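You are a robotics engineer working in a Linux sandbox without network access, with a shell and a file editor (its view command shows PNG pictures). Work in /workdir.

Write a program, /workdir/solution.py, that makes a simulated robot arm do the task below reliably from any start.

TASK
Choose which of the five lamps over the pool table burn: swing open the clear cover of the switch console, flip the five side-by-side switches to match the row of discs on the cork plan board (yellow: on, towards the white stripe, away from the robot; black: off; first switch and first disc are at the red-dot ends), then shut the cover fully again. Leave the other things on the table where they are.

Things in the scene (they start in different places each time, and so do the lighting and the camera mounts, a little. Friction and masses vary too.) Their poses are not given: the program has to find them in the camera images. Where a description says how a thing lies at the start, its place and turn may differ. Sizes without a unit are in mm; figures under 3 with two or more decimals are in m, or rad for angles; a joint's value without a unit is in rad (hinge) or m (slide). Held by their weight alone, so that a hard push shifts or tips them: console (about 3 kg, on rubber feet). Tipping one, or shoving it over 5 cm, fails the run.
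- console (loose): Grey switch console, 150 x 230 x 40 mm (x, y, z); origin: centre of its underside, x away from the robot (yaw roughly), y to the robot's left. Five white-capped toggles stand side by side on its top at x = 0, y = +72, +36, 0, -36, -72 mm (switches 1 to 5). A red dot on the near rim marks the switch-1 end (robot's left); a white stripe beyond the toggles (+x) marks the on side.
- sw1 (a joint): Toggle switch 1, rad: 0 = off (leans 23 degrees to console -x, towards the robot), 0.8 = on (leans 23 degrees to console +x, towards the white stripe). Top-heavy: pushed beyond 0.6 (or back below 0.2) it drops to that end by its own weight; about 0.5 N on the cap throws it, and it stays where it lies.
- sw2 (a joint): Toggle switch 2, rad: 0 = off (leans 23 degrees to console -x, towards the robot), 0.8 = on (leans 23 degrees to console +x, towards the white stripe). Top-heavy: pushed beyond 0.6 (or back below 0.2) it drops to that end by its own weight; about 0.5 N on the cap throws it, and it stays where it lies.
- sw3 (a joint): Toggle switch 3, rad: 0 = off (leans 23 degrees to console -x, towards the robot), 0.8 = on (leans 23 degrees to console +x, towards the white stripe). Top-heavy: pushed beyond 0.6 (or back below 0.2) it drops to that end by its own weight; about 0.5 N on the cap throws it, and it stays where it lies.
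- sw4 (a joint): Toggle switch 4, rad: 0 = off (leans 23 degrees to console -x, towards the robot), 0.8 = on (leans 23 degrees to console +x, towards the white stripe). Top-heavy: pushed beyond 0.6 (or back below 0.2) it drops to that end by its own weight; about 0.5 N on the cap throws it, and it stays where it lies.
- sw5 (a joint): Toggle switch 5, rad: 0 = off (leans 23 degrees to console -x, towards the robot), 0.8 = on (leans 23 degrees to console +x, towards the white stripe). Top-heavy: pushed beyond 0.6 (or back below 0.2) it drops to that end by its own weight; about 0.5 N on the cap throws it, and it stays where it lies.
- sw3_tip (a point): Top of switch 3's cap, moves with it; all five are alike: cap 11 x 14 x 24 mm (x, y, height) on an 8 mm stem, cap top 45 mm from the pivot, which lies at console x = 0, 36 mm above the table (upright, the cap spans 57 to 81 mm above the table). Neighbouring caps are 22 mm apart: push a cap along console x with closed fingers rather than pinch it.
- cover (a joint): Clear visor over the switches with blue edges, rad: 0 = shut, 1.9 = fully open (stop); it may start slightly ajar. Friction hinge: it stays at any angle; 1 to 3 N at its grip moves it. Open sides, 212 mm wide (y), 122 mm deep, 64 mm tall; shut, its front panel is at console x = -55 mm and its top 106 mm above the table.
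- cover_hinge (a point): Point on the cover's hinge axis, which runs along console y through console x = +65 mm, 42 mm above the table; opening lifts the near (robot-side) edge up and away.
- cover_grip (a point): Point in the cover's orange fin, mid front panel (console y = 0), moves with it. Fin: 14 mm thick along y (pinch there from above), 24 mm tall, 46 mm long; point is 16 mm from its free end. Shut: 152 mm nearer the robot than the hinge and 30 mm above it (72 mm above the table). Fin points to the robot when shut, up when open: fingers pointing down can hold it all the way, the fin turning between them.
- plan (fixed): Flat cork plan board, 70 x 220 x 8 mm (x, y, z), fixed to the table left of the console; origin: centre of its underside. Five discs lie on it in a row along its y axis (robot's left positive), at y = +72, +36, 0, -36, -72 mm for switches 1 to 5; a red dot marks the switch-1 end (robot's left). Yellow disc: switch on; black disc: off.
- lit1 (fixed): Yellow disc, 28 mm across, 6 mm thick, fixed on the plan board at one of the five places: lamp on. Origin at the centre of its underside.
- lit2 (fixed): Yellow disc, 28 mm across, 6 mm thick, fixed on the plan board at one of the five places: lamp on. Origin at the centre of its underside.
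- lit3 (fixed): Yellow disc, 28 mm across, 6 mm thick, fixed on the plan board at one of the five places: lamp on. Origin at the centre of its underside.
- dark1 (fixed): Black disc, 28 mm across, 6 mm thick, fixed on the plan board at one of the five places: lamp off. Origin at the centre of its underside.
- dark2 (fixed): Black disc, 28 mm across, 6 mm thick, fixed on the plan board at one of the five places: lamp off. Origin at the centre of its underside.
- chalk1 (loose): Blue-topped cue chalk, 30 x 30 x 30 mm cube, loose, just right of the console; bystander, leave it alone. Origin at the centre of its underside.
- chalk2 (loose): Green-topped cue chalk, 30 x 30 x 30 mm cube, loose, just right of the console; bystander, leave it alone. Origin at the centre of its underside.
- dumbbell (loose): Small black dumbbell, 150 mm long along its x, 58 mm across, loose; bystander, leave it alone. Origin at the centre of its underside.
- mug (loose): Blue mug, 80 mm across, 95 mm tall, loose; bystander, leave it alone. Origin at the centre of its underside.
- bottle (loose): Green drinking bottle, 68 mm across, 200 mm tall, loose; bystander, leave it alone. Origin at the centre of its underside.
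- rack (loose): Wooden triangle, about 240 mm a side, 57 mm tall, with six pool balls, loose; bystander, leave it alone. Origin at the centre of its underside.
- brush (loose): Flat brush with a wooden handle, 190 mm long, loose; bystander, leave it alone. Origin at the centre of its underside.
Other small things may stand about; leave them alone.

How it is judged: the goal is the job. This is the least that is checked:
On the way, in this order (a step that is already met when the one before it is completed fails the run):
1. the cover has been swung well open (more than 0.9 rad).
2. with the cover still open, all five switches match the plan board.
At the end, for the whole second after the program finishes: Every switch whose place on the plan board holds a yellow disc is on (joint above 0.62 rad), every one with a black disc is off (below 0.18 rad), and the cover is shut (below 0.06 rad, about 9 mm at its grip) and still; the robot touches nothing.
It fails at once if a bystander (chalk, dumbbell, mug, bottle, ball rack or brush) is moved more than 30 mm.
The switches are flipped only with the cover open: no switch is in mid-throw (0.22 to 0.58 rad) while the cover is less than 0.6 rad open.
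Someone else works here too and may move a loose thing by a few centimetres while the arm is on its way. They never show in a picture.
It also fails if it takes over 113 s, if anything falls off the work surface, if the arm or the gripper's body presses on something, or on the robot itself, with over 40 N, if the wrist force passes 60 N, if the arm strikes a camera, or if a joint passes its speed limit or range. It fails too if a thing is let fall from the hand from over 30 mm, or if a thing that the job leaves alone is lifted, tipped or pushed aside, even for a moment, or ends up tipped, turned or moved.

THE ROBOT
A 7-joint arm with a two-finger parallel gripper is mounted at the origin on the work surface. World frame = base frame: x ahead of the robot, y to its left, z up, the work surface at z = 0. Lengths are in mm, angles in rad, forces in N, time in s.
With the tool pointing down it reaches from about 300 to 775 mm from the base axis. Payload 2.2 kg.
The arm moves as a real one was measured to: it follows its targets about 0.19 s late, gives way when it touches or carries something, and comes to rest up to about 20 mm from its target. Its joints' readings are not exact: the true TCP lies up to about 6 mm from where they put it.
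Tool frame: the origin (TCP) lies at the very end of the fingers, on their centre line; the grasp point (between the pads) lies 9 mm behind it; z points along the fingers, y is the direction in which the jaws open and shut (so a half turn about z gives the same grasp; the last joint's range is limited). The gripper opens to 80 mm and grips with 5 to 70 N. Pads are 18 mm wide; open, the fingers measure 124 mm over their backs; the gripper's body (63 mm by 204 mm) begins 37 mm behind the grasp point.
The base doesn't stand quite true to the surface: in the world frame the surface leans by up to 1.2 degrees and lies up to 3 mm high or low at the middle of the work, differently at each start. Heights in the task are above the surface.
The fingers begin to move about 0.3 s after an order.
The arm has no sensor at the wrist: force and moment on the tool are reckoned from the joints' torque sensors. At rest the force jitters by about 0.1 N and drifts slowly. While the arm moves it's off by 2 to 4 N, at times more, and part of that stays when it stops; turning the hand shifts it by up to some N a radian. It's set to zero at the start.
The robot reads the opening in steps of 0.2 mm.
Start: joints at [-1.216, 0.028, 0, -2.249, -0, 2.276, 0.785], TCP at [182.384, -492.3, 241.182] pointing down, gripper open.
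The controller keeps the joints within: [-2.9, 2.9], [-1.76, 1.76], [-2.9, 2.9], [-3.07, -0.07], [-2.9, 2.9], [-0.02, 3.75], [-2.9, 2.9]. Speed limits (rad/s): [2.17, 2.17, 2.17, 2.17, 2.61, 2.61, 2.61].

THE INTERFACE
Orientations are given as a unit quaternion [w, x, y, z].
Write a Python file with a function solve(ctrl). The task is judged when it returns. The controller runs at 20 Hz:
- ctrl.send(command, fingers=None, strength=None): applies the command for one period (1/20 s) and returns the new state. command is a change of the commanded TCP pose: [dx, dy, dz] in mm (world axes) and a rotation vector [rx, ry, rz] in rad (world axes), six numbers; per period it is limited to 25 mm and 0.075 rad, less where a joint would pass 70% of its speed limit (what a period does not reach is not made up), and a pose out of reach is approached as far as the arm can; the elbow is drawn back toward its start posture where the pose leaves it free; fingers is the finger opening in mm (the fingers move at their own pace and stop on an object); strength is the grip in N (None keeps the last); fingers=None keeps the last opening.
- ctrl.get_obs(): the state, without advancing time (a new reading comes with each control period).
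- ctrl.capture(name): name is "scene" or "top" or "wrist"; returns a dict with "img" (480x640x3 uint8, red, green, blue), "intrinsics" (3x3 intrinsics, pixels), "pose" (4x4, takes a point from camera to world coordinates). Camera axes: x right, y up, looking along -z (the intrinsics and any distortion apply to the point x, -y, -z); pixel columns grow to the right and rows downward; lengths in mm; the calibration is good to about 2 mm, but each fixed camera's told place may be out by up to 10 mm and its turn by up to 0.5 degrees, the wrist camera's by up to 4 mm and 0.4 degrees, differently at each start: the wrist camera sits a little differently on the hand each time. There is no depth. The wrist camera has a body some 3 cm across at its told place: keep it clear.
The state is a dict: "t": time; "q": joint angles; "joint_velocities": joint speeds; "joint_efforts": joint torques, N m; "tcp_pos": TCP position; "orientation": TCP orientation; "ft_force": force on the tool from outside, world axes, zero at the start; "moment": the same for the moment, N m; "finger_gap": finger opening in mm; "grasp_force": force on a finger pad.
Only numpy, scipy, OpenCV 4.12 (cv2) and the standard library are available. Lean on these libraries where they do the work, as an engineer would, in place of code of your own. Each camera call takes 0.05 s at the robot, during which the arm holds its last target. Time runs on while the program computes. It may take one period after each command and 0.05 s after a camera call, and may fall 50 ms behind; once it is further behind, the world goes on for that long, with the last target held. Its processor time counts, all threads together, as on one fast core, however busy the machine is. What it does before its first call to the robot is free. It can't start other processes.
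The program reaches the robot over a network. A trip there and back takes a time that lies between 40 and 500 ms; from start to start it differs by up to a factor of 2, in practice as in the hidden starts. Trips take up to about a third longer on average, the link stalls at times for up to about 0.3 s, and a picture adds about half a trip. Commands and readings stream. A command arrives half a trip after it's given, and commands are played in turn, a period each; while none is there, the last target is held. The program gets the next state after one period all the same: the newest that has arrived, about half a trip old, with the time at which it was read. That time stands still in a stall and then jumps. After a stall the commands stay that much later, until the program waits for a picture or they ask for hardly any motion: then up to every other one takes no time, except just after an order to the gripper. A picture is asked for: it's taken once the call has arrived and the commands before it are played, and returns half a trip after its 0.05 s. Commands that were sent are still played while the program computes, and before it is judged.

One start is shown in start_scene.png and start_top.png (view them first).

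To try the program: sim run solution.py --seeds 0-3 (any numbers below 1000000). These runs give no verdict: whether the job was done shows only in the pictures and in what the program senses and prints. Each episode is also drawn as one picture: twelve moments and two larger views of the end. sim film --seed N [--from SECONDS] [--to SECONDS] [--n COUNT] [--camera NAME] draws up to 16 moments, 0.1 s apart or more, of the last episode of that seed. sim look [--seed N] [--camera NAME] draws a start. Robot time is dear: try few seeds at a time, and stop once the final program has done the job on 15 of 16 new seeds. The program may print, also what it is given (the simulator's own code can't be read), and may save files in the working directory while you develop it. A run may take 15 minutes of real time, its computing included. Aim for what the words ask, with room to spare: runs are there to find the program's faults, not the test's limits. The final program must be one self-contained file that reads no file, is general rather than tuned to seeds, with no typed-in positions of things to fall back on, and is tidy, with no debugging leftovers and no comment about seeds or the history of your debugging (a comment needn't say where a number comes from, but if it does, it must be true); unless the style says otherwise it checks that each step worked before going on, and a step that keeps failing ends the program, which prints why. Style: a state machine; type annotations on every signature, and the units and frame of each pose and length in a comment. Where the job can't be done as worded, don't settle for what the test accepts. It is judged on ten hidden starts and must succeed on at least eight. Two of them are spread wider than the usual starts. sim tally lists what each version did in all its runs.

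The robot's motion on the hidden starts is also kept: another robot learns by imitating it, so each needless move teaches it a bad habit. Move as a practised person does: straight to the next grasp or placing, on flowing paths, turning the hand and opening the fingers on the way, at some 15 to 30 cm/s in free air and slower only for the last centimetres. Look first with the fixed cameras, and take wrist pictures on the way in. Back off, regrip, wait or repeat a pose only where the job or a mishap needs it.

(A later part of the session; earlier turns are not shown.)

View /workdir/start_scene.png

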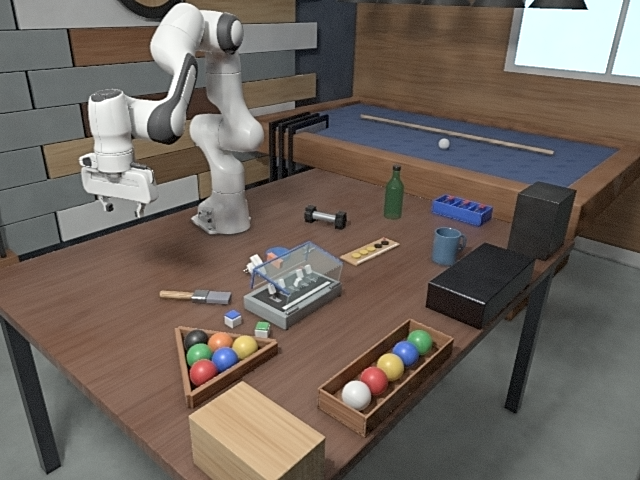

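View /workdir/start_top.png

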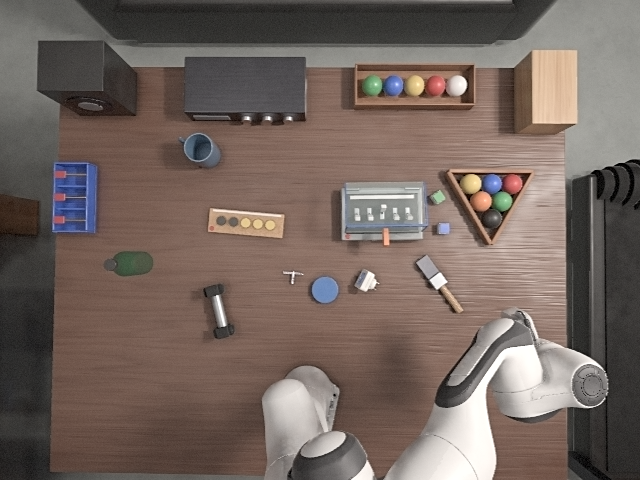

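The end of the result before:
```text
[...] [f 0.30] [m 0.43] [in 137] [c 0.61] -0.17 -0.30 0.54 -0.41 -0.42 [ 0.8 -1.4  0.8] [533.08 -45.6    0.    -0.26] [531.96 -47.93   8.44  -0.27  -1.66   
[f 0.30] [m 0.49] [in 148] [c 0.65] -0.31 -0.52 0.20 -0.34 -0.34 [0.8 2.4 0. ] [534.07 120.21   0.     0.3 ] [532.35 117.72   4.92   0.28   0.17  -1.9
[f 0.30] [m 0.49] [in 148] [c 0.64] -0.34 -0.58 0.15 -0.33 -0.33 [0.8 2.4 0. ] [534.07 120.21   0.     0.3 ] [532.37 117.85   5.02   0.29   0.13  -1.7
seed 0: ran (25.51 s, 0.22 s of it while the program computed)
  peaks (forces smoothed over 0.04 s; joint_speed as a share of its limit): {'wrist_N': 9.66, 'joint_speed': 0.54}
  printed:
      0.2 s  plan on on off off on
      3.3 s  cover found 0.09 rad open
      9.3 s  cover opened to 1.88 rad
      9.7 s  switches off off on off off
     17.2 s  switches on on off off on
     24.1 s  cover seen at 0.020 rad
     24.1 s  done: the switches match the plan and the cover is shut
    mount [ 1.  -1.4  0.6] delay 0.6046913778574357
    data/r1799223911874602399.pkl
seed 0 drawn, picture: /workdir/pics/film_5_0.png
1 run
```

View /workdir/pics/film_5_0.png

```bash
cd /workdir; cat > an.py <<'E'
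from soldbg import *
import pickle,sys,glob
np.set_printoptions(precision=1,suppress=True,linewidth=220)
def P(T): return np.r_[T[:3,3],Rotation.from_matrix(T[:3,:3]).as_euler('ZYX')*100]
def load(i): return pickle.load(open(sorted(glob.glob('data/r*.pkl'))[i],'rb'))
if __name__=='__main__':
    caps,log,m,C=load(int(sys.argv[1]))
    for i,l in enumerate(log):
        if i%int(sys.argv[2])==0:
            o=l['o'];I=np.linalg.inv(l['console']);h=hand_pose(o)
            print(i,'%.2f'%o['t'],transform(I,l['want'][:3]),transform(I,h[:3]),np.array([h[3]-yaw_of(l['console']),h[4],h[5]])*100,'est',l['est'][:3],'%.2f'%l['est'][6],'F',o['ft_force'],'%.1f %.0f'%(o['finger_gap'],o['grasp_force']),np.round(o['q'],1))
    for c in caps[1:]: print(c['i'],P(c['prior']))
    print(P(C))
    w=[c['img'][...,::-1] for c in caps if c['name']=='wrist']
    w+=[w[0]*0]*(len(w)%2)
    cv2.imwrite('m.png',np.vstack([np.hstack(w[i:i+2]) for i in range(0,len(w),2)]))
E
python3 an.py -1 3
```

View /workdir/m.png

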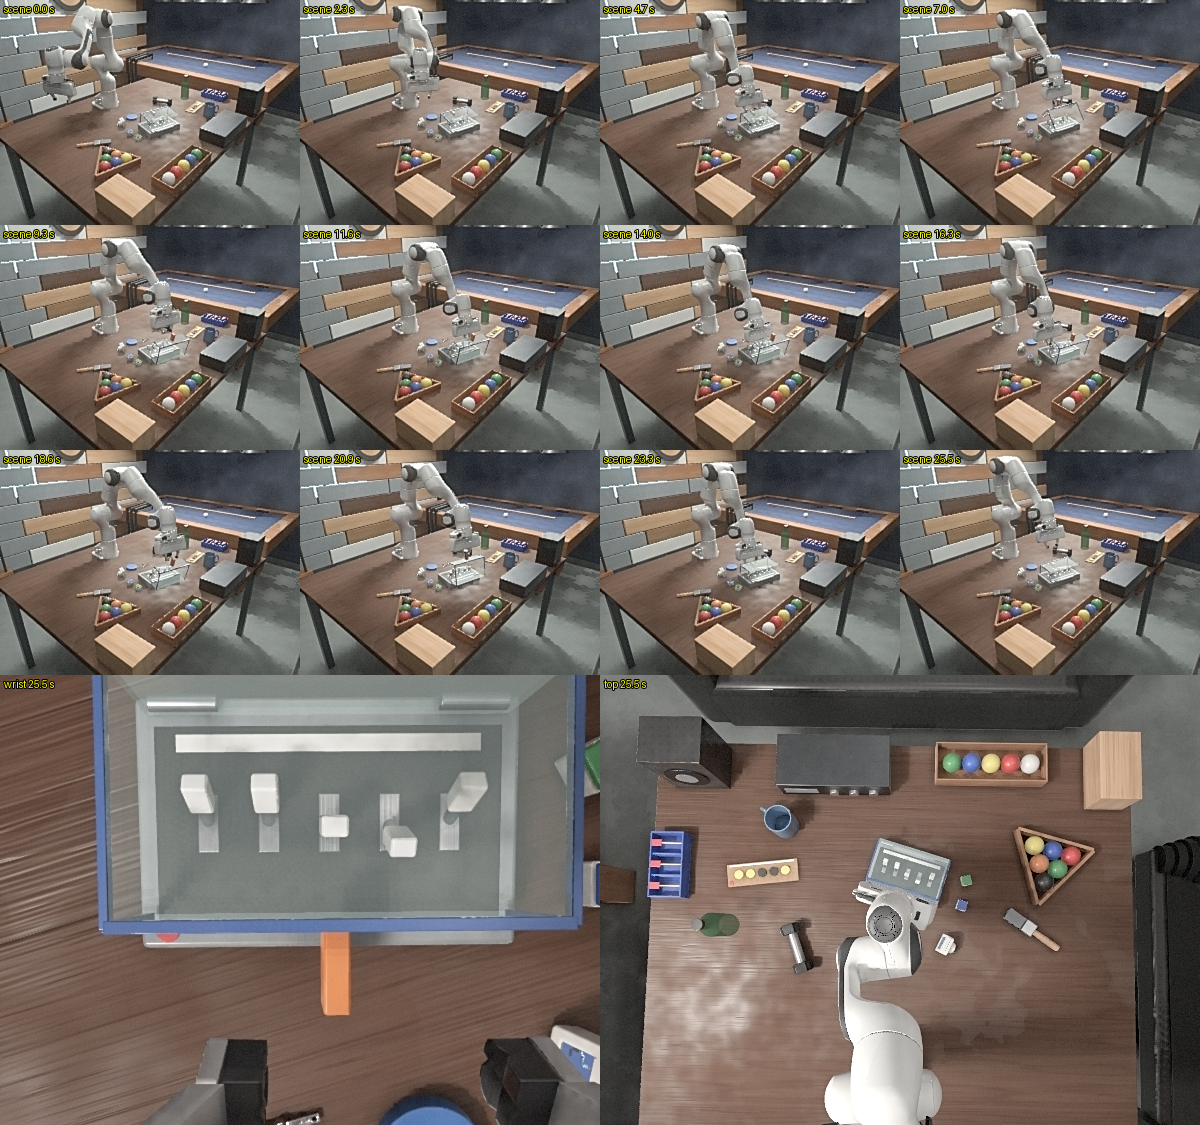

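```text
0 0.36 [-215.4 -523.8  237.6] [-215.4 -523.8  237.6] [-93.6  -0.7  -0. ] est [0. 0. 0.] 0.45 F [-0.  -0.3  0.1] 80.5 0 [-1.2  0.   0.  -2.2 -0.   2.3  0.8]
3 0.53 [-215.1 -522.6  237.5] [-215.4 -523.8  237.6] [-93.6  -0.7  -0. ] est [ 0. -0. -0.] 0.45 F [-0.1 -0.3 -0. ] 80.5 0 [-1.2  0.   0.  -2.2 -0.   2.3  0.8]
6 0.64 [-212.8 -513.8  236.8] [-215.4 -523.8  237.6] [-93.6  -0.7  -0. ] est [-0.  0. -0.] 0.45 F [-0.  -0.3  0.1] 80.5 0 [-1.2  0.   0.  -2.2 -0.   2.3  0.8]
9 0.82 [-206.8 -491.1  234.9] [-215.2 -523.7  237.6] [-93.6  -0.7   0. ] est [-0. -0. -0.] 0.45 F [-0.1 -0.4  0.3] 80.5 0 [-1.2  0.   0.  -2.2 -0.   2.3  0.8]
12 0.95 [-197.6 -456.   232.1] [-213.2 -520.4  236.1] [-92.9  -1.    0. ] est [ 0. -0. -0.] 0.43 F [-0.8 -1.4  0.2] 80.5 0 [-1.2  0.   0.  -2.3 -0.   2.3  0.8]
15 1.12 [-187.1 -415.8  228.8] [-204.  -503.5  230.6] [-89.5  -0.8   0. ] est [ 0.2 -0.2 -0.3] 0.41 F [-1.9 -0.8 -1.6] 80.1 0 [-1.2  0.   0.  -2.3 -0.   2.3  0.8]
18 1.27 [-176.4 -375.3  225.5] [-190.8 -472.1  225.7] [-83.5   0.7  -0.1] est [ 0.8 -0.5 -0.8] 0.40 F [-1.4 -0.9  0.3] 67.9 0 [-1.2 -0.   0.1 -2.4 -0.   2.3  0.8]
21 1.40 [-165.8 -334.8  222.2] [-178.9 -435.6  223.3] [-76.7   2.6  -0.4] est [ 1.6 -1.1 -1.4] 0.39 F [-1.   1.9 -1.6] 57.3 0 [-1.1 -0.1  0.1 -2.4  0.   2.4  0.8]
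24 1.56 [-155.2 -294.3  218.9] [-167.8 -391.   221.9] [-69.1   5.   -0.4] est [ 2.5 -1.6 -1.9] 0.39 F [-2.5  0.3 -1.1] 56.0 0 [-1.1 -0.1  0.1 -2.5  0.   2.4  0.8]
27 1.70 [-144.6 -253.8  215.6] [-159.3 -351.1  220.3] [-62.4   7.4  -0.3] est [ 3.3 -2.  -2.1] 0.38 F [-3.2 -0.7 -0.8] 56.0 0 [-1.  -0.2  0.1 -2.6  0.   2.5  0.8]
30 1.86 [-133.9 -213.3  212.4] [-150.2 -306.4  218. ] [-54.5  10.2  -0.1] est [ 3.9 -2.2 -2.3] 0.38 F [-2.1  0.1 -0.8] 56.0 0 [-1.  -0.3  0.2 -2.7  0.1  2.5  0.8]
33 1.98 [-123.3 -172.8  209.1] [-143.2 -271.5  216. ] [-47.9  12.4  -0. ] est [ 4.3 -2.4 -2.4] 0.37 F [-1.6  0.3 -1.8] 56.0 0 [-0.9 -0.3  0.2 -2.7  0.1  2.6  0.8]
36 2.17 [-112.7 -132.3  205.8] [-132.9 -221.3  212.9] [-38.   15.7  -0. ] est [ 4.6 -2.6 -2.4] 0.37 F [-2.7  0.4 -1.5] 56.0 0 [-0.8 -0.3  0.2 -2.8  0.1  2.6  0.8]
39 2.33 [-102.1  -91.8  202.5] [-123.6 -178.1  210.2] [-30.1  18.6  -0.2] est [ 4.7 -2.8 -2.4] 0.37 F [-3.2 -1.2 -1.8] 56.0 0 [-0.7 -0.3  0.3 -2.8  0.1  2.7  0.8]
42 2.47 [-91.9 -52.9 199.3] [-115.8 -139.8  208.9] [-23.3  21.3  -0.5] est [ 4.6 -2.9 -2.3] 0.37 F [-3.1 -0.4 -1.6] 56.0 0 [-0.7 -0.3  0.3 -2.8  0.1  2.7  0.8]
45 2.62 [-83.8 -22.  196.8] [-108.2  -99.5  208.5] [-16.3  24.5  -0.9] est [ 4.4 -2.9 -2. ] 0.37 F [-2.9 -0.1 -0.9] 56.0 0 [-0.6 -0.3  0.4 -2.8  0.1  2.7  0.9]
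48 2.76 [-79.4  -5.2 195.4] [-103.4  -63.4  205.3] [-10.4  27.1  -0.7] est [ 3.9 -2.7 -1.5] 0.37 F [-2.9 -0.3 -1.9] 56.0 0 [-0.6 -0.3  0.4 -2.8  0.1  2.8  0.9]
51 2.92 [-78.1  -0.3 195. ] [-97.8 -31.1 201.6] [-4.6 29.1 -1. ] est [ 3.2 -2.4 -1.2] 0.38 F [-3.3  0.5 -2. ] 56.0 0 [-0.5 -0.3  0.5 -2.8  0.1  2.8  1. ]
54 3.46 [-78.2  -3.1 186.7] [-85.7  -6.1 186.8] [-0.2 29.8 -0.4] est [ 2.4 -2.3 -1. ] 0.39 F [-5.3 -0.9 -0.8] 56.0 0 [-0.5 -0.2  0.5 -2.7  0.   2.9  1. ]
57 3.62 [-79.8  -2.8 178.6] [-85.5  -6.2 186.8] [-0.2 29.8 -0.4] est [ 1.6 -2.6 -1. ] 0.39 F [-5.5 -0.7 -1.2] 56.0 0 [-0.5 -0.2  0.5 -2.7  0.   2.9  1. ]
60 3.78 [-84.7  -1.7 154.3] [-85.5  -6.2 186.8] [-0.  29.9 -0.6] est [ 0.9 -2.8 -1. ] 0.39 F [-5.4 -0.9 -1.1] 56.0 0 [-0.5 -0.2  0.5 -2.7  0.   2.9  1. ]
63 3.93 [-89.8  -0.5 127.4] [-85.7  -5.2 182.2] [ 0.2 29.7 -1.2] est [ 0.4 -2.9 -1. ] 0.39 F [-5.7 -0.4 -0.2] 56.0 0 [-0.5 -0.2  0.5 -2.7 -0.   2.9  1.1]
66 4.07 [-90.3  -0.  109.5] [-88.   -1.7 167.4] [ 0.8 28.8 -1.9] est [-0.1 -2.8 -0.9] 0.39 F [-4.2  0.3 -0.4] 56.0 0 [-0.5 -0.1  0.5 -2.7 -0.1  2.9  1.1]
69 4.20 [-87.4   0.   98.4] [-92.6  -0.1 144.5] [ 1.1 27.2 -2.4] est [-0.4 -2.6 -0.9] 0.40 F [-3.9  0.1 -1. ] 56.0 0 [-0.5 -0.1  0.5 -2.7 -0.3  2.9  1.3]
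72 4.38 [-84.4   0.   87.6] [-98.   -1.8 115.9] [ 0.7 25.2 -1.4] est [-0.8 -2.4 -0.9] 0.41 F [-5.8 -1.  -2.7] 56.0 0 [-0.5  0.   0.4 -2.7 -0.5  3.   1.4]
75 4.53 [-82.    0.   79.3] [-95.   -4.9 102.8] [ 0.2 24.6 -0.8] est [-1.4 -2.6 -1. ] 0.41 F [-4.3 -1.7  0.1] 56.0 0 [-0.5  0.1  0.3 -2.7 -0.6  3.   1.5]
78 4.68 [-81.5   0.   77.5] [-90.3  -4.9  92. ] [ 0.  24.6 -0.6] est [-1.9 -2.9 -1.1] 0.42 F [-5.  -0.8 -1.3] 56.0 0 [-0.4  0.1  0.3 -2.7 -0.7  3.   1.6]
81 4.83 [-81.5   0.   77.5] [-87.2  -3.4  83.7] [-0.1 24.3 -0.4] est [-2.  -3.1 -1.1] 0.42 F [-4.3 -0.8 -1.8] 56.0 0 [-0.4  0.2  0.2 -2.7 -0.7  3.   1.6]
84 4.96 [-81.5   0.   77.5] [-85.3  -1.9  79.1] [ 0.1 23.9 -0.2] est [-2.  -3.1 -1.1] 0.42 F [-4.9 -0.4 -2.6] 56.0 0 [-0.3  0.2  0.2 -2.6 -0.7  3.1  1.6]
87 5.12 [-81.5   0.   77.5] [-84.1  -1.1  78. ] [ 0.4 23.9 -0.4] est [-2.  -3.1 -1.1] 0.42 F [-5.  -1.1 -1.6] 56.0 0 [-0.3  0.2  0.2 -2.6 -0.7  3.1  1.6]
90 5.28 [-81.5   0.   77.5] [-83.7  -1.1  78. ] [ 0.4 24.1 -0.5] est [-2.  -3.1 -1.1] 0.42 F [-5.3 -1.6 -1.2] 50.5 0 [-0.3  0.2  0.1 -2.6 -0.7  3.1  1.6]
93 5.42 [-81.5   0.   77.5] [-83.3  -0.7  78. ] [-0.3 24.2 -0.4] est [-2.  -3.1 -1.1] 0.42 F [-5.1 -1.2 -1.4] 37.1 0 [-0.3  0.2  0.1 -2.6 -0.7  3.1  1.6]
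96 5.58 [-81.5   0.   77.5] [-82.9   0.3  78. ] [-1.1 24.2 -0.2] est [-2.  -3.1 -1.1] 0.42 F [-4.8 -1.5 -1.7] 20.4 0 [-0.3  0.2  0.1 -2.6 -0.7  3.1  1.6]
99 5.72 [-81.5   0.   77.6] [-82.8  -0.9  77.7] [-1.3 24.2 -0.2] est [-2.  -3.1 -1.1] 0.42 F [-8.  -1.9  0.6] 14.1 15 [-0.2  0.2  0.1 -2.6 -0.7  3.1  1.6]
102 5.88 [-79.1   0.   84.2] [-82.9  -0.8  77.3] [-1.3 24.1 -0.3] est [-2.  -3.1 -1.1] 0.42 F [-8.4 -1.7  0.8] 14.1 15 [-0.2  0.2  0.1 -2.6 -0.7  3.1  1.6]
105 5.99 [-70.7   0.  103.2] [-83.   -0.8  77.1] [-1.4 23.9 -0.3] est [-2.  -3.1 -1.1] 0.42 F [-9.  -1.8  1.4] 14.1 15 [-0.2  0.2  0.1 -2.6 -0.7  3.1  1.6]
108 6.17 [-58.3   0.  123.7] [-82.7  -0.6  77.3] [-1.6 23.4  0.2] est [-2.  -3.1 -1.1] 0.42 F [-12.3  -2.1  -0.9] 14.1 15 [-0.2  0.2  0.1 -2.7 -0.6  3.1  1.5]
111 6.33 [-42.9   0.  141.9] [-80.6  -0.8  83.3] [-1.5 22.   0.9] est [-2.  -3.1 -1.1] 0.42 F [-11.4  -0.7  -3.9] 14.1 15 [-0.2  0.2  0.1 -2.7 -0.5  3.   1.4]
114 6.48 [-24.8   0.  157.6] [-72.1  -1.5 100.9] [-1.1 21.7  0.9] est [-2.  -3.1 -1.1] 0.42 F [-12.3  -1.2  -1.6] 14.1 15 [-0.3  0.1  0.2 -2.6 -0.3  3.   1.3]
117 6.63 [ -4.6   0.  170.3] [-56.4  -2.4 124.3] [-1.  22.7  0.4] est [-2.  -3.1 -1.1] 0.42 F [-9.4 -1.3 -2.5] 14.1 15 [-0.3  0.1  0.2 -2.6 -0.2  2.9  1.2]
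120 6.76 [ 17.4   0.  179.7] [-39.3  -3.2 142.7] [-1.1 23.9  0.2] est [-2.  -3.1 -1.1] 0.42 F [-9.2 -2.1 -3.4] 14.1 15 [-0.3  0.1  0.2 -2.6 -0.2  2.9  1.2]
123 6.91 [ 40.6   0.  185.6] [-19.4  -4.  158.9] [-1.1 24.5  0. ] est [-2.  -3.1 -1.1] 0.42 F [-5.4 -2.9 -5.3] 14.1 15 [-0.3  0.1  0.2 -2.5 -0.2  2.8  1.1]
126 7.06 [ 64.4   0.  187.9] [  0.2  -4.8 170.3] [-1.1 24.7 -0.2] est [-2.  -3.1 -1.1] 0.42 F [-7.2 -2.3 -5.5] 14.1 15 [-0.3  0.1  0.2 -2.4 -0.2  2.8  1.1]
129 7.22 [ 88.2   0.  186.4] [ 23.7  -5.6 179.5] [-1.2 25.  -0.3] est [-2.  -3.1 -1.1] 0.42 F [-6.3 -2.1 -5.2] 14.1 15 [-0.3  0.1  0.2 -2.4 -0.2  2.7  1.1]
132 7.36 [111.3  -0.  181.5] [ 43.9  -6.2 184.1] [-1.2 25.1 -0.4] est [-2.  -3.1 -1.1] 0.42 F [-7.8 -2.3 -3.7] 14.1 15 [-0.3  0.2  0.2 -2.3 -0.2  2.7  1.1]
135 7.53 [128.4  -0.  175.5] [ 70.   -6.8 186.2] [-1.3 25.4 -0.4] est [-2.  -3.1 -1.1] 0.42 F [-6.3 -1.9 -1.8] 13.8 15 [-0.3  0.2  0.1 -2.2 -0.2  2.7  1.1]
138 7.67 [139.   -0.  170.6] [ 93.6  -7.3 184.3] [-1.4 25.7 -0.3] est [-2.  -3.1 -1.1] 0.42 F [-7.6 -1.9 -1.4] 13.8 15 [-0.2  0.3  0.1 -2.1 -0.2  2.7  1.1]
141 7.83 [145.   -0.  167.4] [115.4  -7.7 179.3] [-1.4 26.  -0.2] est [-2.  -3.1 -1.1] 0.42 F [-6.5 -3.   0.7] 13.8 15 [-0.2  0.4  0.1 -2.  -0.2  2.6  1.1]
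144 7.97 [145.6  -0.  167.1] [129.6  -7.9 174.2] [-1.5 26.2 -0.2] est [-2.  -3.1 -1.1] 0.42 F [-6.8 -4.2  0.4] 13.8 15 [-0.2  0.4  0.1 -2.  -0.2  2.6  1.1]
147 8.11 [145.6  -0.  167.1] [138.2  -8.  170.3] [-1.5 26.4 -0.2] est [-2.  -3.1 -1.1] 0.42 F [-5.4 -2.8  0.4] 13.8 15 [-0.2  0.4  0.1 -1.9 -0.2  2.6  1.1]
150 8.27 [145.6  -0.  167.1] [142.8  -8.  168. ] [-1.5 26.4 -0.2] est [-2.  -3.1 -1.1] 0.42 F [-7.2 -4.1  0.8] 13.8 15 [-0.2  0.4  0.1 -1.9 -0.2  2.6  1.1]
153 8.39 [143.    0.  168.7] [143.4  -8.  167.6] [-1.5 26.3 -0.2] est [-2.5 -3.8 -1. ] 0.42 F [-7.7 -4.5  1.2] 13.8 15 [-0.2  0.4  0.1 -1.9 -0.2  2.6  1.1]
156 8.57 [128.5   0.  177.8] [143.5  -3.4 167.8] [-1.6 26.3  0.4] est [-2.8 -4.3 -0.9] 0.42 F [-4.5 -0.9 -1.3] 24.1 0 [-0.2  0.4  0.1 -1.9 -0.1  2.6  1.1]
159 8.72 [102.4  -0.  184.4] [143.    2.2 167.7] [-1.3 26.3  0.7] est [-3.  -4.2 -0.8] 0.42 F [-4.4 -1.1 -1.4] 38.8 0 [-0.2  0.4  0.1 -1.9 -0.1  2.6  1.1]
162 8.85 [ 64.1  -0.  178.3] [142.2   4.6 168.6] [-1.2 26.3  0.9] est [-2.9 -3.9 -0.9] 0.42 F [-3.4 -0.7 -1.8] 51.3 0 [-0.2  0.4  0.1 -1.9 -0.1  2.6  1.1]
165 9.01 [ 23.   -0.  169.4] [129.8   5.9 172.5] [-0.9 25.5  0.8] est [-2.8 -3.4 -1. ] 0.47 F [-3.9 -2.2 -1.2] 55.8 0 [-0.2  0.4  0.1 -2.  -0.1  2.6  1.1]
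168 9.18 [-10.9   0.  162. ] [ 93.7   6.5 172.2] [ 0.5 23.9  0.1] est [-2.8 -2.9 -1.7] 0.48 F [-3.  -1.5  0.6] 53.9 0 [-0.2  0.3  0.1 -2.1 -0.1  2.7  1.1]
171 9.32 [-19.9   0.  160. ] [ 55.1   6.7 165.2] [ 1.5 23.3 -0. ] est [-2.5 -2.5 -2.8] 0.46 F [-3.3 -0.1 -1.3] 41.1 0 [-0.2  0.2  0.1 -2.2 -0.1  2.7  1.1]
174 9.82 [-20.1   6.2 159.1] [-13.5   6.5 159.3] [ 0.8 22.6  0.1] est [-1.9 -2.3 -3.2] 0.46 F [-3.5 -1.9 -0.9] 0.4 0 [-0.1  0.1  0.1 -2.5 -0.1  2.8  1.1]
177 9.94 [-24.9  18.5 147.7] [-13.4   6.  159.7] [ 0.8 22.7  0.1] est [-1.3 -2.4 -3.2] 0.46 F [-3.6 -1.9 -0.5] 0.4 0 [-0.1  0.1  0.1 -2.5 -0.1  2.8  1.1]
180 10.12 [-32.7  38.3 129.3] [-14.1   6.9 159.1] [ 0.6 22.7  0.2] est [-0.8 -2.5 -3.3] 0.46 F [-3.  -1.5 -0.1] 0.4 0 [-0.1  0.1  0.1 -2.5 -0.1  2.8  1.1]
183 10.25 [-40.5  58.1 110.7] [-18.2  13.5 155.7] [ 0.3 23.2  0.1] est [-0.4 -2.3 -3.4] 0.45 F [-3.6 -2.6 -0.5] 0.4 0 [-0.1  0.1  0.1 -2.5 -0.2  2.8  1.1]
186 10.41 [-44.1  70.6  93. ] [-28.4  32.7 142.1] [ 0.2 23.8 -0.2] est [-0.2 -2.1 -3.2] 0.42 F [-3.8 -0.7 -0.9] 0.4 0 [-0.1  0.1  0.1 -2.5 -0.2  2.8  1.2]
189 10.56 [-41.2  72.   76.9] [-38.8  54.3 123.3] [ 0.2 23.9 -0.2] est [-0.2 -1.8 -2.8] 0.41 F [-4.  -0.4 -0.8] 0.4 0 [-0.   0.2  0.  -2.5 -0.3  2.9  1.3]
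192 10.72 [-34.7  72.   67.3] [-47.1  69.9 102.8] [ 0.3 23.7  0. ] est [-0.3 -1.4 -2.5] 0.41 F [-4.6 -0.3  1. ] 0.4 0 [ 0.   0.2 -0.  -2.5 -0.3  2.9  1.4]
195 10.87 [-24.   72.   66.7] [-49.3  71.9  85.7] [ 0.3 23.4  0.2] est [-0.7 -1.2 -2.4] 0.41 F [-5.4  0.1 -0.5] 0.4 0 [ 0.1  0.3 -0.  -2.5 -0.4  3.   1.4]
198 10.99 [-12.7  72.   67.2] [-45.1  69.4  75.2] [-0.1 23.3  0.2] est [-1.2 -1.1 -2.5] 0.43 F [-3.7 -0.3 -2.8] 0.4 0 [ 0.1  0.3 -0.  -2.5 -0.4  3.   1.4]
201 11.16 [-1.9 72.  68.1] [-33.4  69.5  70. ] [-0.5 23.7  0. ] est [-1.4 -1.4 -2.4] 0.45 F [-5.5 -0.6 -3.3] 0.4 0 [ 0.1  0.3 -0.1 -2.5 -0.4  3.   1.4]
204 11.32 [ 2.7 72.  75.6] [-20.2  71.9  71. ] [-1.2 25.1  0.6] est [-1.5 -1.5 -2. ] 0.45 F [-5.  -1.  -2.2] 0.4 0 [ 0.1  0.3 -0.1 -2.4 -0.4  3.   1.4]
207 11.47 [-0.5 71.5 90.4] [-7.9 71.7 72.7] [-1.4 26.1  1. ] est [-1.5 -1.5 -1.6] 0.44 F [-4.8 -0.6 -2.8] 0.4 0 [ 0.1  0.4 -0.1 -2.4 -0.3  3.   1.4]
210 11.60 [-12.5  63.2  98.7] [-0.3 71.2 75. ] [-1.4 26.3  0.9] est [-1.6 -1.5 -1.1] 0.43 F [-4.8 -0.3 -0.9] 0.4 0 [ 0.1  0.4 -0.1 -2.4 -0.3  3.   1.4]
213 11.75 [-32.9  46.6  98.1] [ 3.3 72.3 80.2] [-1.4 26.2  0.9] est [-1.7 -1.5 -0.9] 0.42 F [-4.  -1.2 -2.4] 0.4 0 [ 0.1  0.4 -0.  -2.4 -0.3  3.   1.4]
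216 11.91 [-43.2  36.9  90.2] [ 1.4 70.2 88.7] [-1.1 26.3  0.8] est [-1.4 -1.6 -1. ] 0.46 F [-0.9  0.3 -1.6] 0.4 0 [ 0.1  0.3 -0.  -2.4 -0.3  3.   1.4]
219 12.07 [-40.7  36.   75.3] [-15.5  56.6  90.5] [-1.1 24.6 -0. ] est [-1.4 -1.8 -1.4] 0.48 F [-2.8 -0.6 -1.9] 0.4 0 [ 0.   0.3 -0.  -2.4 -0.3  3.   1.4]
222 12.19 [-33.5  36.   67. ] [-30.   44.   88.2] [-1.4 23.5 -0.4] est [-1.2 -2.  -2.3] 0.47 F [-4.  -0.8 -2.2] 0.4 0 [ 0.   0.3 -0.1 -2.5 -0.3  3.   1.3]
225 12.36 [-22.7  36.   66.7] [-38.5  36.8  80.7] [-1.9 23.2 -0.1] est [-0.6 -2.1 -3. ] 0.45 F [-5.3  0.2  0.2] 0.4 0 [ 0.   0.3 -0.1 -2.5 -0.3  3.   1.3]
228 12.50 [-11.4  36.   67.3] [-38.9  35.7  73.7] [-1.7 23.   0. ] est [-0.3 -2.1 -3. ] 0.45 F [-2.7 -0.3 -0.9] 0.4 0 [ 0.   0.3 -0.1 -2.5 -0.3  3.   1.3]
231 12.66 [-0.8 36.  68.5] [-32.2  36.7  70.7] [-1.  23.2 -0.1] est [-0.4 -2.1 -2.8] 0.47 F [-3.9 -0.4 -1.8] 0.4 0 [ 0.   0.3 -0.1 -2.5 -0.3  3.   1.3]
234 12.82 [ 2.6 36.  77.2] [-19.7  36.7  72.3] [-0.7 24.5  0.1] est [-0.5 -2.  -2.3] 0.47 F [-3.9  0.2 -1.3] 0.4 0 [ 0.   0.3 -0.1 -2.5 -0.3  3.   1.3]
237 12.95 [ 0.7 35.1 92. ] [-8.9 36.3 73.7] [-0.5 25.5  0.4] est [-0.5 -2.  -1.8] 0.46 F [-3.9 -2.  -1.4] 0.4 0 [ 0.   0.3 -0.1 -2.4 -0.3  3.   1.3]
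240 13.12 [10.3 24.7 99.5] [-0.3 35.9 76.6] [-0.5 25.8  0.5] est [-0.6 -1.9 -1.3] 0.45 F [-4.1 -0.3 -1.3] 0.4 0 [ 0.   0.3 -0.1 -2.4 -0.2  3.   1.3]
243 13.25 [29.2  7.4 98.8] [ 3.3 36.4 81.9] [-0.4 26.2  0.5] est [-0.9 -1.9 -1. ] 0.43 F [-5.1 -1.3 -3.4] 0.4 0 [ 0.   0.3 -0.1 -2.4 -0.2  3.   1.3]
246 13.41 [38.7  0.2 88.6] [10.3 31.7 92.4] [-0.9 28.7  0.8] est [-0.4 -2.  -1.1] 0.45 F [-6.2  2.3 -1.3] 0.4 0 [ 0.   0.3 -0.1 -2.4 -0.2  3.   1.3]
249 13.56 [41.1 -0.  73.3] [ 26.8  12.9 101.5] [-0.9 35.8  0.6] est [ 0.1 -1.9 -1.7] 0.40 F [-3.7 -1.5 -1.7] 0.4 0 [ 0.   0.3 -0.1 -2.4 -0.3  3.1  1.3]
252 13.70 [36.5  0.  66.5] [35.2 -2.3 98.3] [-1.6 40.   0.4] est [ 0.2 -2.1 -1.4] 0.40 F [-3.6 -2.  -1.1] 0.4 0 [ 0.   0.4 -0.2 -2.4 -0.3  3.1  1.3]
255 13.87 [25.9  0.  67.6] [33.9 -3.7 81.6] [-1.  40.3  0.4] est [-0.2 -2.5 -1.2] 0.42 F [-5.1  0.4 -0.7] 0.4 0 [ 0.1  0.4 -0.2 -2.4 -0.3  3.2  1.3]
258 14.01 [14.8  0.  69.3] [31.5 -1.4 69.5] [ 0.2 40.3  0.1] est [-1.  -2.5 -1.2] 0.42 F [-2.4 -1.5  2.4] 0.4 2 [ 0.1  0.4 -0.2 -2.4 -0.3  3.2  1.3]
261 14.12 [ 3.9  0.  71.3] [32.1 -0.8 68.6] [ 0.4 41.2 -0.1] est [-1.4 -2.4 -0.9] 0.40 F [-3.  -1.2 -0.4] 0.4 1 [ 0.1  0.4 -0.2 -2.4 -0.3  3.2  1.3]
264 14.31 [-1.6  0.  79.4] [29.3 -0.7 69.8] [ 0.  42.5 -0.3] est [-1.2 -2.5 -0.9] 0.43 F [-2.2 -2.6  2.2] 0.4 2 [ 0.1  0.4 -0.3 -2.4 -0.3  3.3  1.3]
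267 14.47 [-1.9 -1.9 93.7] [22.6 -0.5 72.6] [-0.1 43.2 -0.3] est [-0.9 -2.6 -0.7] 0.49 F [-1.8 -3.6  2.4] 0.4 2 [ 0.2  0.4 -0.3 -2.4 -0.3  3.3  1.2]
270 14.61 [-10.9 -17.   99.3] [12.3  1.1 74. ] [ 0.1 42.5 -0.4] est [-0.7 -2.7 -0.4] 0.54 F [-3.2 -1.9 -3.2] 0.4 0 [ 0.2  0.4 -0.3 -2.5 -0.2  3.3  1.2]
273 14.76 [-26.  -40.7  98.9] [ 7.2  2.5 80.9] [ 0.3 42.5 -0.1] est [-0.4 -2.6 -0. ] 0.56 F [-3.4 -0.1 -3.8] 0.4 0 [ 0.2  0.4 -0.3 -2.5 -0.2  3.3  1.2]
276 14.92 [-39.9 -62.9  97. ] [-0.  -7.5 87.4] [ 0.3 39.2 -0.4] est [ 0.3 -2.8  0.2] 0.54 F [-2.4 -0.  -2.6] 0.4 0 [ 0.1  0.3 -0.3 -2.5 -0.2  3.2  1.2]
279 15.07 [-43.3 -71.7  86.6] [-12.8 -31.7  88.8] [-0.  33.5 -0.1] est [ 0.4 -3.4 -1. ] 0.49 F [-3.8 -0.5 -1.4] 0.4 0 [-0.   0.3 -0.2 -2.5 -0.2  3.2  1.1]
282 15.21 [-39.4 -72.   72. ] [-26.1 -59.5  89.3] [-0.3 28.6 -0.2] est [ 1.1 -3.8 -2.1] 0.43 F [-4.1 -2.1  0.1] 0.4 0 [-0.2  0.2 -0.1 -2.6 -0.1  3.1  1. ]
285 15.33 [-30.9 -72.   66.5] [-34.1 -74.   87.9] [-0.3 26.6 -0.3] est [ 1.7 -4.4 -2.7] 0.42 F [-4.4 -1.4 -0.7] 0.4 0 [-0.2  0.2 -0.  -2.6 -0.1  3.1  0.9]
288 15.50 [-19.7 -72.   66.9] [-40.  -74.5  80.5] [-0.1 24.8 -0.3] est [ 2.1 -4.8 -2.8] 0.41 F [-4.9 -1.3 -0.9] 0.4 0 [-0.2  0.2 -0.  -2.6 -0.1  3.1  0.9]
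291 15.65 [ -8.5 -72.   67.4] [-41.2 -71.9  73.2] [ 0.  23.6 -0.1] est [ 1.9 -4.9 -2.7] 0.44 F [-2.8 -0.5 -2.3] 0.4 0 [-0.2  0.3 -0.  -2.6 -0.1  3.1  0.9]
294 15.79 [  1.  -72.   69.7] [-32.9 -71.   71.6] [-0.1 24.1  0. ] est [ 1.6 -4.7 -2.4] 0.47 F [-4.8  0.5 -2.8] 0.4 0 [-0.2  0.3 -0.  -2.6 -0.1  3.1  0.9]
297 15.96 [  2.1 -72.   81. ] [-19.  -70.9  75.9] [-0.2 25.7  0.1] est [ 1.6 -4.6 -1.9] 0.48 F [-5.  -0.7  0.1] 0.4 1 [-0.2  0.3 -0.  -2.5 -0.1  3.1  0.9]
300 16.12 [ -1.  -69.7  97.6] [ -8.  -71.1  77.1] [-0.2 25.8 -0. ] est [ 1.5 -4.4 -1.1] 0.47 F [-5.1 -0.5 -1.4] 0.4 0 [-0.2  0.3 -0.  -2.5 -0.1  3.1  0.9]
303 16.24 [ -2.6 -56.4 117.2] [ -3.  -70.3  78.7] [-0.1 25.5 -0. ] est [ 1.3 -4.3 -0.3] 0.47 F [-4.5 -0.6 -0.7] 0.4 0 [-0.2  0.3 -0.  -2.5 -0.1  3.   0.9]
306 16.40 [ -3.4 -37.5 138.4] [ -0.6 -68.5  84.8] [ 0.  25.1 -0. ] est [ 0.8 -4.  -0. ] 0.45 F [-5.2 -1.5 -3. ] 0.4 0 [-0.2  0.3 -0.  -2.5 -0.1  3.   0.9]
309 16.57 [ -4.2 -18.4 159.5] [  0.2 -60.8 101.7] [ 1.3 24.6 -0.2] est [ 0.9 -3.8 -0.1] 0.46 F [-4.2 -1.1 -2.8] 0.4 0 [-0.2  0.3 -0.  -2.5 -0.1  3.   0.9]
312 16.71 [ -4.9  -3.4 176.2] [  0.6 -43.9 122.4] [ 1.8 24.4  0.1] est [ 1.4 -3.4 -0.4] 0.45 F [-4.4 -0.3 -2.6] 10.4 0 [-0.2  0.2 -0.  -2.5 -0.1  2.9  0.9]
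315 17.23 [ -4.7  -1.2 180.1] [ -3.2   1.5 178.4] [ 1.6 24.8  1.2] est [ 1.8 -3.2 -0.8] 0.43 F [-4.5 -0.9 -1.7] 55.6 0 [-0.1  0.1  0.  -2.5 -0.1  2.8  1. ]
318 17.37 [ -1.   -1.1 180.4] [ -3.3   1.5 178.4] [ 1.6 24.7  1.1] est [ 2.  -3.  -0.9] 0.43 F [-4.2 -1.4 -2.3] 56.0 0 [-0.1  0.1  0.  -2.5 -0.1  2.8  1. ]
321 17.53 [ 19.2  -0.9 182.2] [ -3.4   1.4 178.3] [ 1.6 24.7  1.1] est [ 2.2 -2.8 -1. ] 0.43 F [-4.5 -1.8 -2.8] 56.0 0 [-0.1  0.1  0.  -2.5 -0.1  2.8  1. ]
324 17.68 [ 47.4  -0.6 184.7] [ -2.9   1.4 178.7] [ 1.5 24.7  1.1] est [ 2.3 -2.7 -1.2] 0.43 F [-5.6 -1.4 -3.4] 56.0 0 [-0.1  0.1  0.  -2.5 -0.1  2.8  1. ]
327 17.83 [ 75.8  -0.4 187.2] [  6.5   1.5 183.5] [ 1.2 24.8  1. ] est [ 2.4 -2.5 -1.2] 0.43 F [-5.8  0.6 -2. ] 56.0 0 [-0.1  0.1  0.  -2.4 -0.1  2.7  1. ]
330 17.98 [102.   -0.1 188.6] [ 27.7   1.5 189.8] [ 0.6 25.1  0.8] est [ 2.4 -2.3 -0.8] 0.44 F [-5.5 -1.5 -0.5] 56.0 0 [-0.1  0.1  0.  -2.3 -0.1  2.7  1. ]
333 18.13 [117.3  -0.  185.2] [ 57.1   1.4 193.7] [-0.3 25.1  0.6] est [ 2.4 -2.1 -0.1] 0.44 F [-3.7  0.1 -2.2] 56.0 0 [-0.1  0.2  0.  -2.2 -0.1  2.7  1. ]
336 18.27 [126.9   0.  179.1] [ 83.    1.3 193.8] [-1.  25.1  0.3] est [ 2.4 -2.   0.5] 0.45 F [-2.8 -0.9 -1.5] 56.0 0 [-0.1  0.2  0.  -2.1 -0.1  2.6  1. ]
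339 18.38 [136.2   0.  173. ] [ 97.9   1.2 191.4] [-1.2 25.1  0.2] est [ 2.4 -1.9  0.8] 0.45 F [-4.1 -0.7 -0.2] 56.0 0 [-0.1  0.3  0.  -2.1 -0.1  2.6  1. ]
342 18.58 [142.5   0.  168.9] [116.9   1.2 180.5] [-1.2 24.9 -0.1] est [ 2.2 -1.8  0.6] 0.46 F [-3.7 -0.7 -1. ] 56.0 0 [-0.1  0.4  0.  -2.  -0.1  2.6  1. ]
345 18.73 [143.5   0.  168.3] [125.2   1.3 173.6] [-1.1 24.8 -0.2] est [ 1.9 -1.6  0.2] 0.46 F [-5.9 -0.8 -2.4] 56.0 0 [-0.1  0.4 -0.  -2.  -0.1  2.6  1. ]
348 18.87 [143.5   0.  168.3] [132.1   1.3 169. ] [-0.9 24.7 -0.4] est [ 1.9 -1.6  0.2] 0.46 F [-3.6 -1.8 -1.3] 56.0 0 [-0.1  0.4 -0.  -2.  -0.1  2.6  1. ]
351 19.02 [143.5   0.  168.3] [137.1   1.1 166.3] [-0.8 24.7 -0.5] est [ 1.9 -1.6  0.2] 0.46 F [-3.2 -1.8 -1.6] 56.0 0 [-0.1  0.4 -0.  -1.9 -0.1  2.6  1. ]
354 19.18 [143.5   0.  168.3] [138.9   1.1 166. ] [-0.7 24.7 -0.6] est [ 1.9 -1.6  0.2] 0.46 F [-3.6 -0.6 -1.7] 56.0 0 [-0.1  0.4 -0.  -1.9 -0.1  2.6  1. ]
357 19.33 [143.5   0.  168.3] [139.3   1.1 166.5] [-0.7 24.7 -0.6] est [ 1.9 -1.6  0.2] 0.46 F [-4.1 -0.6 -2. ] 48.4 0 [-0.1  0.4 -0.  -1.9 -0.1  2.6  1. ]
360 19.48 [143.5   0.  168.3] [139.4   0.9 166.6] [-0.6 24.7 -0.6] est [ 1.9 -1.6  0.2] 0.46 F [-3.9 -0.6 -2.2] 34.5 0 [-0.1  0.4 -0.  -1.9 -0.1  2.6  1. ]
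363 19.62 [143.5   0.  168.3] [139.6  -1.9 166.5] [-0.8 24.6 -0.9] est [ 1.9 -1.6  0.2] 0.46 F [-4.4 -1.2 -0.9] 19.6 0 [-0.1  0.4 -0.  -1.9 -0.1  2.6  1. ]
366 19.76 [143.5   0.  168.3] [139.7  -4.6 166.4] [-0.8 24.5 -1. ] est [ 1.9 -1.6  0.2] 0.46 F [-4.5 -1.5 -0.3] 14.1 15 [-0.1  0.4 -0.  -1.9 -0.1  2.6  1. ]
369 19.93 [140.7   0.  169.7] [139.7  -4.6 166.4] [-0.8 24.5 -1. ] est [ 1.9 -1.6  0.2] 0.46 F [-4.6 -2.  -0.4] 14.1 15 [-0.1  0.4 -0.  -1.9 -0.1  2.6  1. ]
372 20.08 [125.1   0.  176.6] [139.7  -4.6 166.4] [-0.8 24.5 -1. ] est [ 1.9 -1.6  0.2] 0.46 F [-4.7 -1.9 -0.4] 14.1 15 [-0.1  0.4 -0.  -1.9 -0.1  2.6  1. ]
375 20.20 [102.5   0.  183.8] [139.8  -4.6 166.4] [-0.8 24.5 -1. ] est [ 1.9 -1.6  0.2] 0.46 F [-4.6 -2.  -0.3] 14.1 15 [-0.1  0.4 -0.  -1.9 -0.1  2.6  1. ]
378 20.38 [ 78.9   0.  187.4] [139.   -4.6 166.7] [-0.8 24.4 -1. ] est [ 1.9 -1.6  0.2] 0.46 F [-1.3 -3.5 -1.5] 14.1 15 [-0.1  0.4 -0.  -1.9 -0.1  2.6  1. ]
381 20.52 [ 55.    0.  187.4] [130.9  -4.5 170.5] [-0.6 24.1 -1. ] est [ 1.9 -1.6  0.2] 0.46 F [ 0.2 -3.6 -2.3] 14.1 15 [-0.1  0.4 -0.  -2.  -0.1  2.6  1. ]
384 20.67 [ 31.4   0.  183.7] [111.7  -4.1 177.4] [-0.1 23.3 -1.1] est [ 1.9 -1.6  0.2] 0.46 F [-0.5 -3.  -2.9] 14.1 15 [-0.1  0.3 -0.  -2.  -0.1  2.6  1. ]
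387 20.82 [  8.6   0.  176.4] [ 86.2  -3.5 182.6] [ 0.6 23.  -0.9] est [ 1.9 -1.6  0.2] 0.46 F [-0.9 -3.7 -0.1] 14.1 15 [-0.1  0.3 -0.  -2.1 -0.1  2.6  1. ]
390 20.98 [-12.8   0.  165.6] [ 60.   -2.8 183.4] [ 0.7 23.1 -0.5] est [ 1.9 -1.6  0.2] 0.46 F [-1.9 -3.2  1.6] 13.8 15 [-0.1  0.2 -0.  -2.2 -0.1  2.7  1. ]
393 21.12 [-32.2   0.  151.7] [ 37.1  -2.1 180.4] [ 0.5 23.2 -0.1] est [ 1.9 -1.6  0.2] 0.46 F [-2.  -2.1  2. ] 13.8 15 [-0.1  0.2 -0.  -2.3 -0.1  2.7  1. ]
396 21.27 [-49.3   0.  135. ] [ 13.5  -1.4 173.6] [ 0.5 23.4 -0. ] est [ 1.9 -1.6  0.2] 0.46 F [-2.7 -0.9  2.8] 13.8 15 [-0.1  0.1 -0.  -2.4 -0.1  2.7  1. ]
399 21.40 [-63.6   0.  115.8] [ -5.6  -0.8 164.7] [ 0.5 23.4 -0. ] est [ 1.9 -1.6  0.2] 0.46 F [-2.2 -0.8  4. ] 13.8 15 [-0.1  0.1 -0.  -2.5 -0.1  2.8  1.1]
402 21.57 [-74.6   0.   95.1] [-30.9   0.1 147.6] [ 0.6 23.3 -0.2] est [ 1.9 -1.6  0.2] 0.46 F [-3.3 -0.6  3. ] 13.8 15 [-0.1  0.1 -0.  -2.5 -0.1  2.8  1.1]
405 21.72 [-81.1   0.   78.1] [-48.4   0.8 131.2] [ 0.7 23.5 -0.2] est [ 1.9 -1.6  0.2] 0.46 F [-0.9 -0.6 -0.5] 13.8 15 [-0.1  0.1 -0.  -2.6 -0.2  2.9  1.1]
408 21.87 [-84.2   0.   66.8] [-62.8   1.4 112.8] [ 0.8 23.8 -0.2] est [ 1.9 -1.6  0.2] 0.46 F [-2.  -0.3  1.6] 13.8 15 [-0.1  0.1 -0.  -2.6 -0.2  3.   1.2]
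411 22.02 [-85.7   0.   59.3] [-73.5   2.   94.3] [ 0.7 23.8 -0.1] est [ 1.9 -1.6  0.2] 0.46 F [-2.   1.2  0.2] 13.8 15 [-0.   0.2 -0.1 -2.7 -0.3  3.   1.3]
414 22.15 [-86.    0.   58.2] [-79.5   2.4  80.5] [ 0.8 23.5 -0.1] est [ 1.9 -1.6  0.2] 0.46 F [-2.8  1.4  0.5] 13.8 15 [ 0.   0.2 -0.1 -2.7 -0.3  3.1  1.3]
417 22.15 [-86.    0.   58.2] [-79.5   2.4  80.5] [ 0.8 23.5 -0.1] est [ 1.9 -1.6  0.2] 0.46 F [-2.8  1.4  0.5] 13.8 15 [ 0.   0.2 -0.1 -2.7 -0.3  3.1  1.3]
420 22.48 [-86.    0.   58.2] [-85.    2.7  62.4] [ 1.1 23.  -0.3] est [ 1.9 -1.6  0.2] 0.46 F [-2.1  2.   0.8] 14.1 15 [ 0.1  0.2 -0.2 -2.7 -0.3  3.1  1.3]
423 22.61 [-86.5   0.   61.2] [-85.1   2.8  61.8] [ 1.1 23.  -0.3] est [ 2.1 -1.4  0.5] 0.46 F [-2.5  1.9  0.4] 14.1 15 [ 0.1  0.2 -0.2 -2.7 -0.3  3.1  1.3]
426 22.74 [-89.7   0.   78. ] [-85.1   2.8  61.8] [ 1.2 23.  -0.3] est [ 2.2 -1.2  0.8] 0.46 F [-2.1  1.7 -0.5] 14.1 15 [ 0.1  0.2 -0.2 -2.7 -0.3  3.1  1.3]
429 22.91 [-92.5   0.  102.1] [-85.5   1.   60.9] [ 0.9 22.8 -0.6] est [ 2.3 -1.1  1.1] 0.46 F [-3.7  0.1 -0.6] 22.4 0 [ 0.1  0.2 -0.2 -2.7 -0.3  3.1  1.3]
432 23.08 [-89.7   0.  129.2] [-85.6  -1.3  60. ] [ 0.4 22.7 -0.7] est [ 2.3 -1.1  1.2] 0.47 F [-3.6 -2.1 -0.6] 39.6 0 [ 0.1  0.2 -0.2 -2.7 -0.3  3.1  1.3]
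435 23.23 [-84.7   0.  157.2] [-84.3  -0.6  64.7] [-0.3 23.3 -0.3] est [ 2.5 -1.3  1.1] 0.53 F [-4.8  0.3 -1.8] 53.7 0 [ 0.1  0.2 -0.2 -2.7 -0.3  3.1  1.3]
438 23.38 [-80.1   0.  183.5] [-82.9  -1.2  81.8] [-0.7 23.7 -0.6] est [ 2.8 -1.5  1.2] 0.59 F [-4.9 -0.9 -3.1] 55.8 0 [ 0.1  0.2 -0.2 -2.7 -0.3  3.1  1.3]
441 23.51 [-78.1   0.  194.6] [-79.9  -1.2 104.8] [-0.8 24.8 -0.8] est [ 3.6 -1.8  1.2] 0.61 F [-4.3 -0.7 -2.1] 56.0 0 [ 0.1  0.1 -0.2 -2.7 -0.3  3.   1.3]
53 [534. -48.   0. -28.   0.   0.]
172 [535.6 -45.6   8.4 -27.2  -0.4  -0.5]
315 [535.9 -47.9   8.2 -26.9  -1.2   1.1]
443 [535.4 -48.    8.1 -26.9  -1.2   0.4]
[535.5 -45.5   8.6 -26.8  -0.8   0.4]
```

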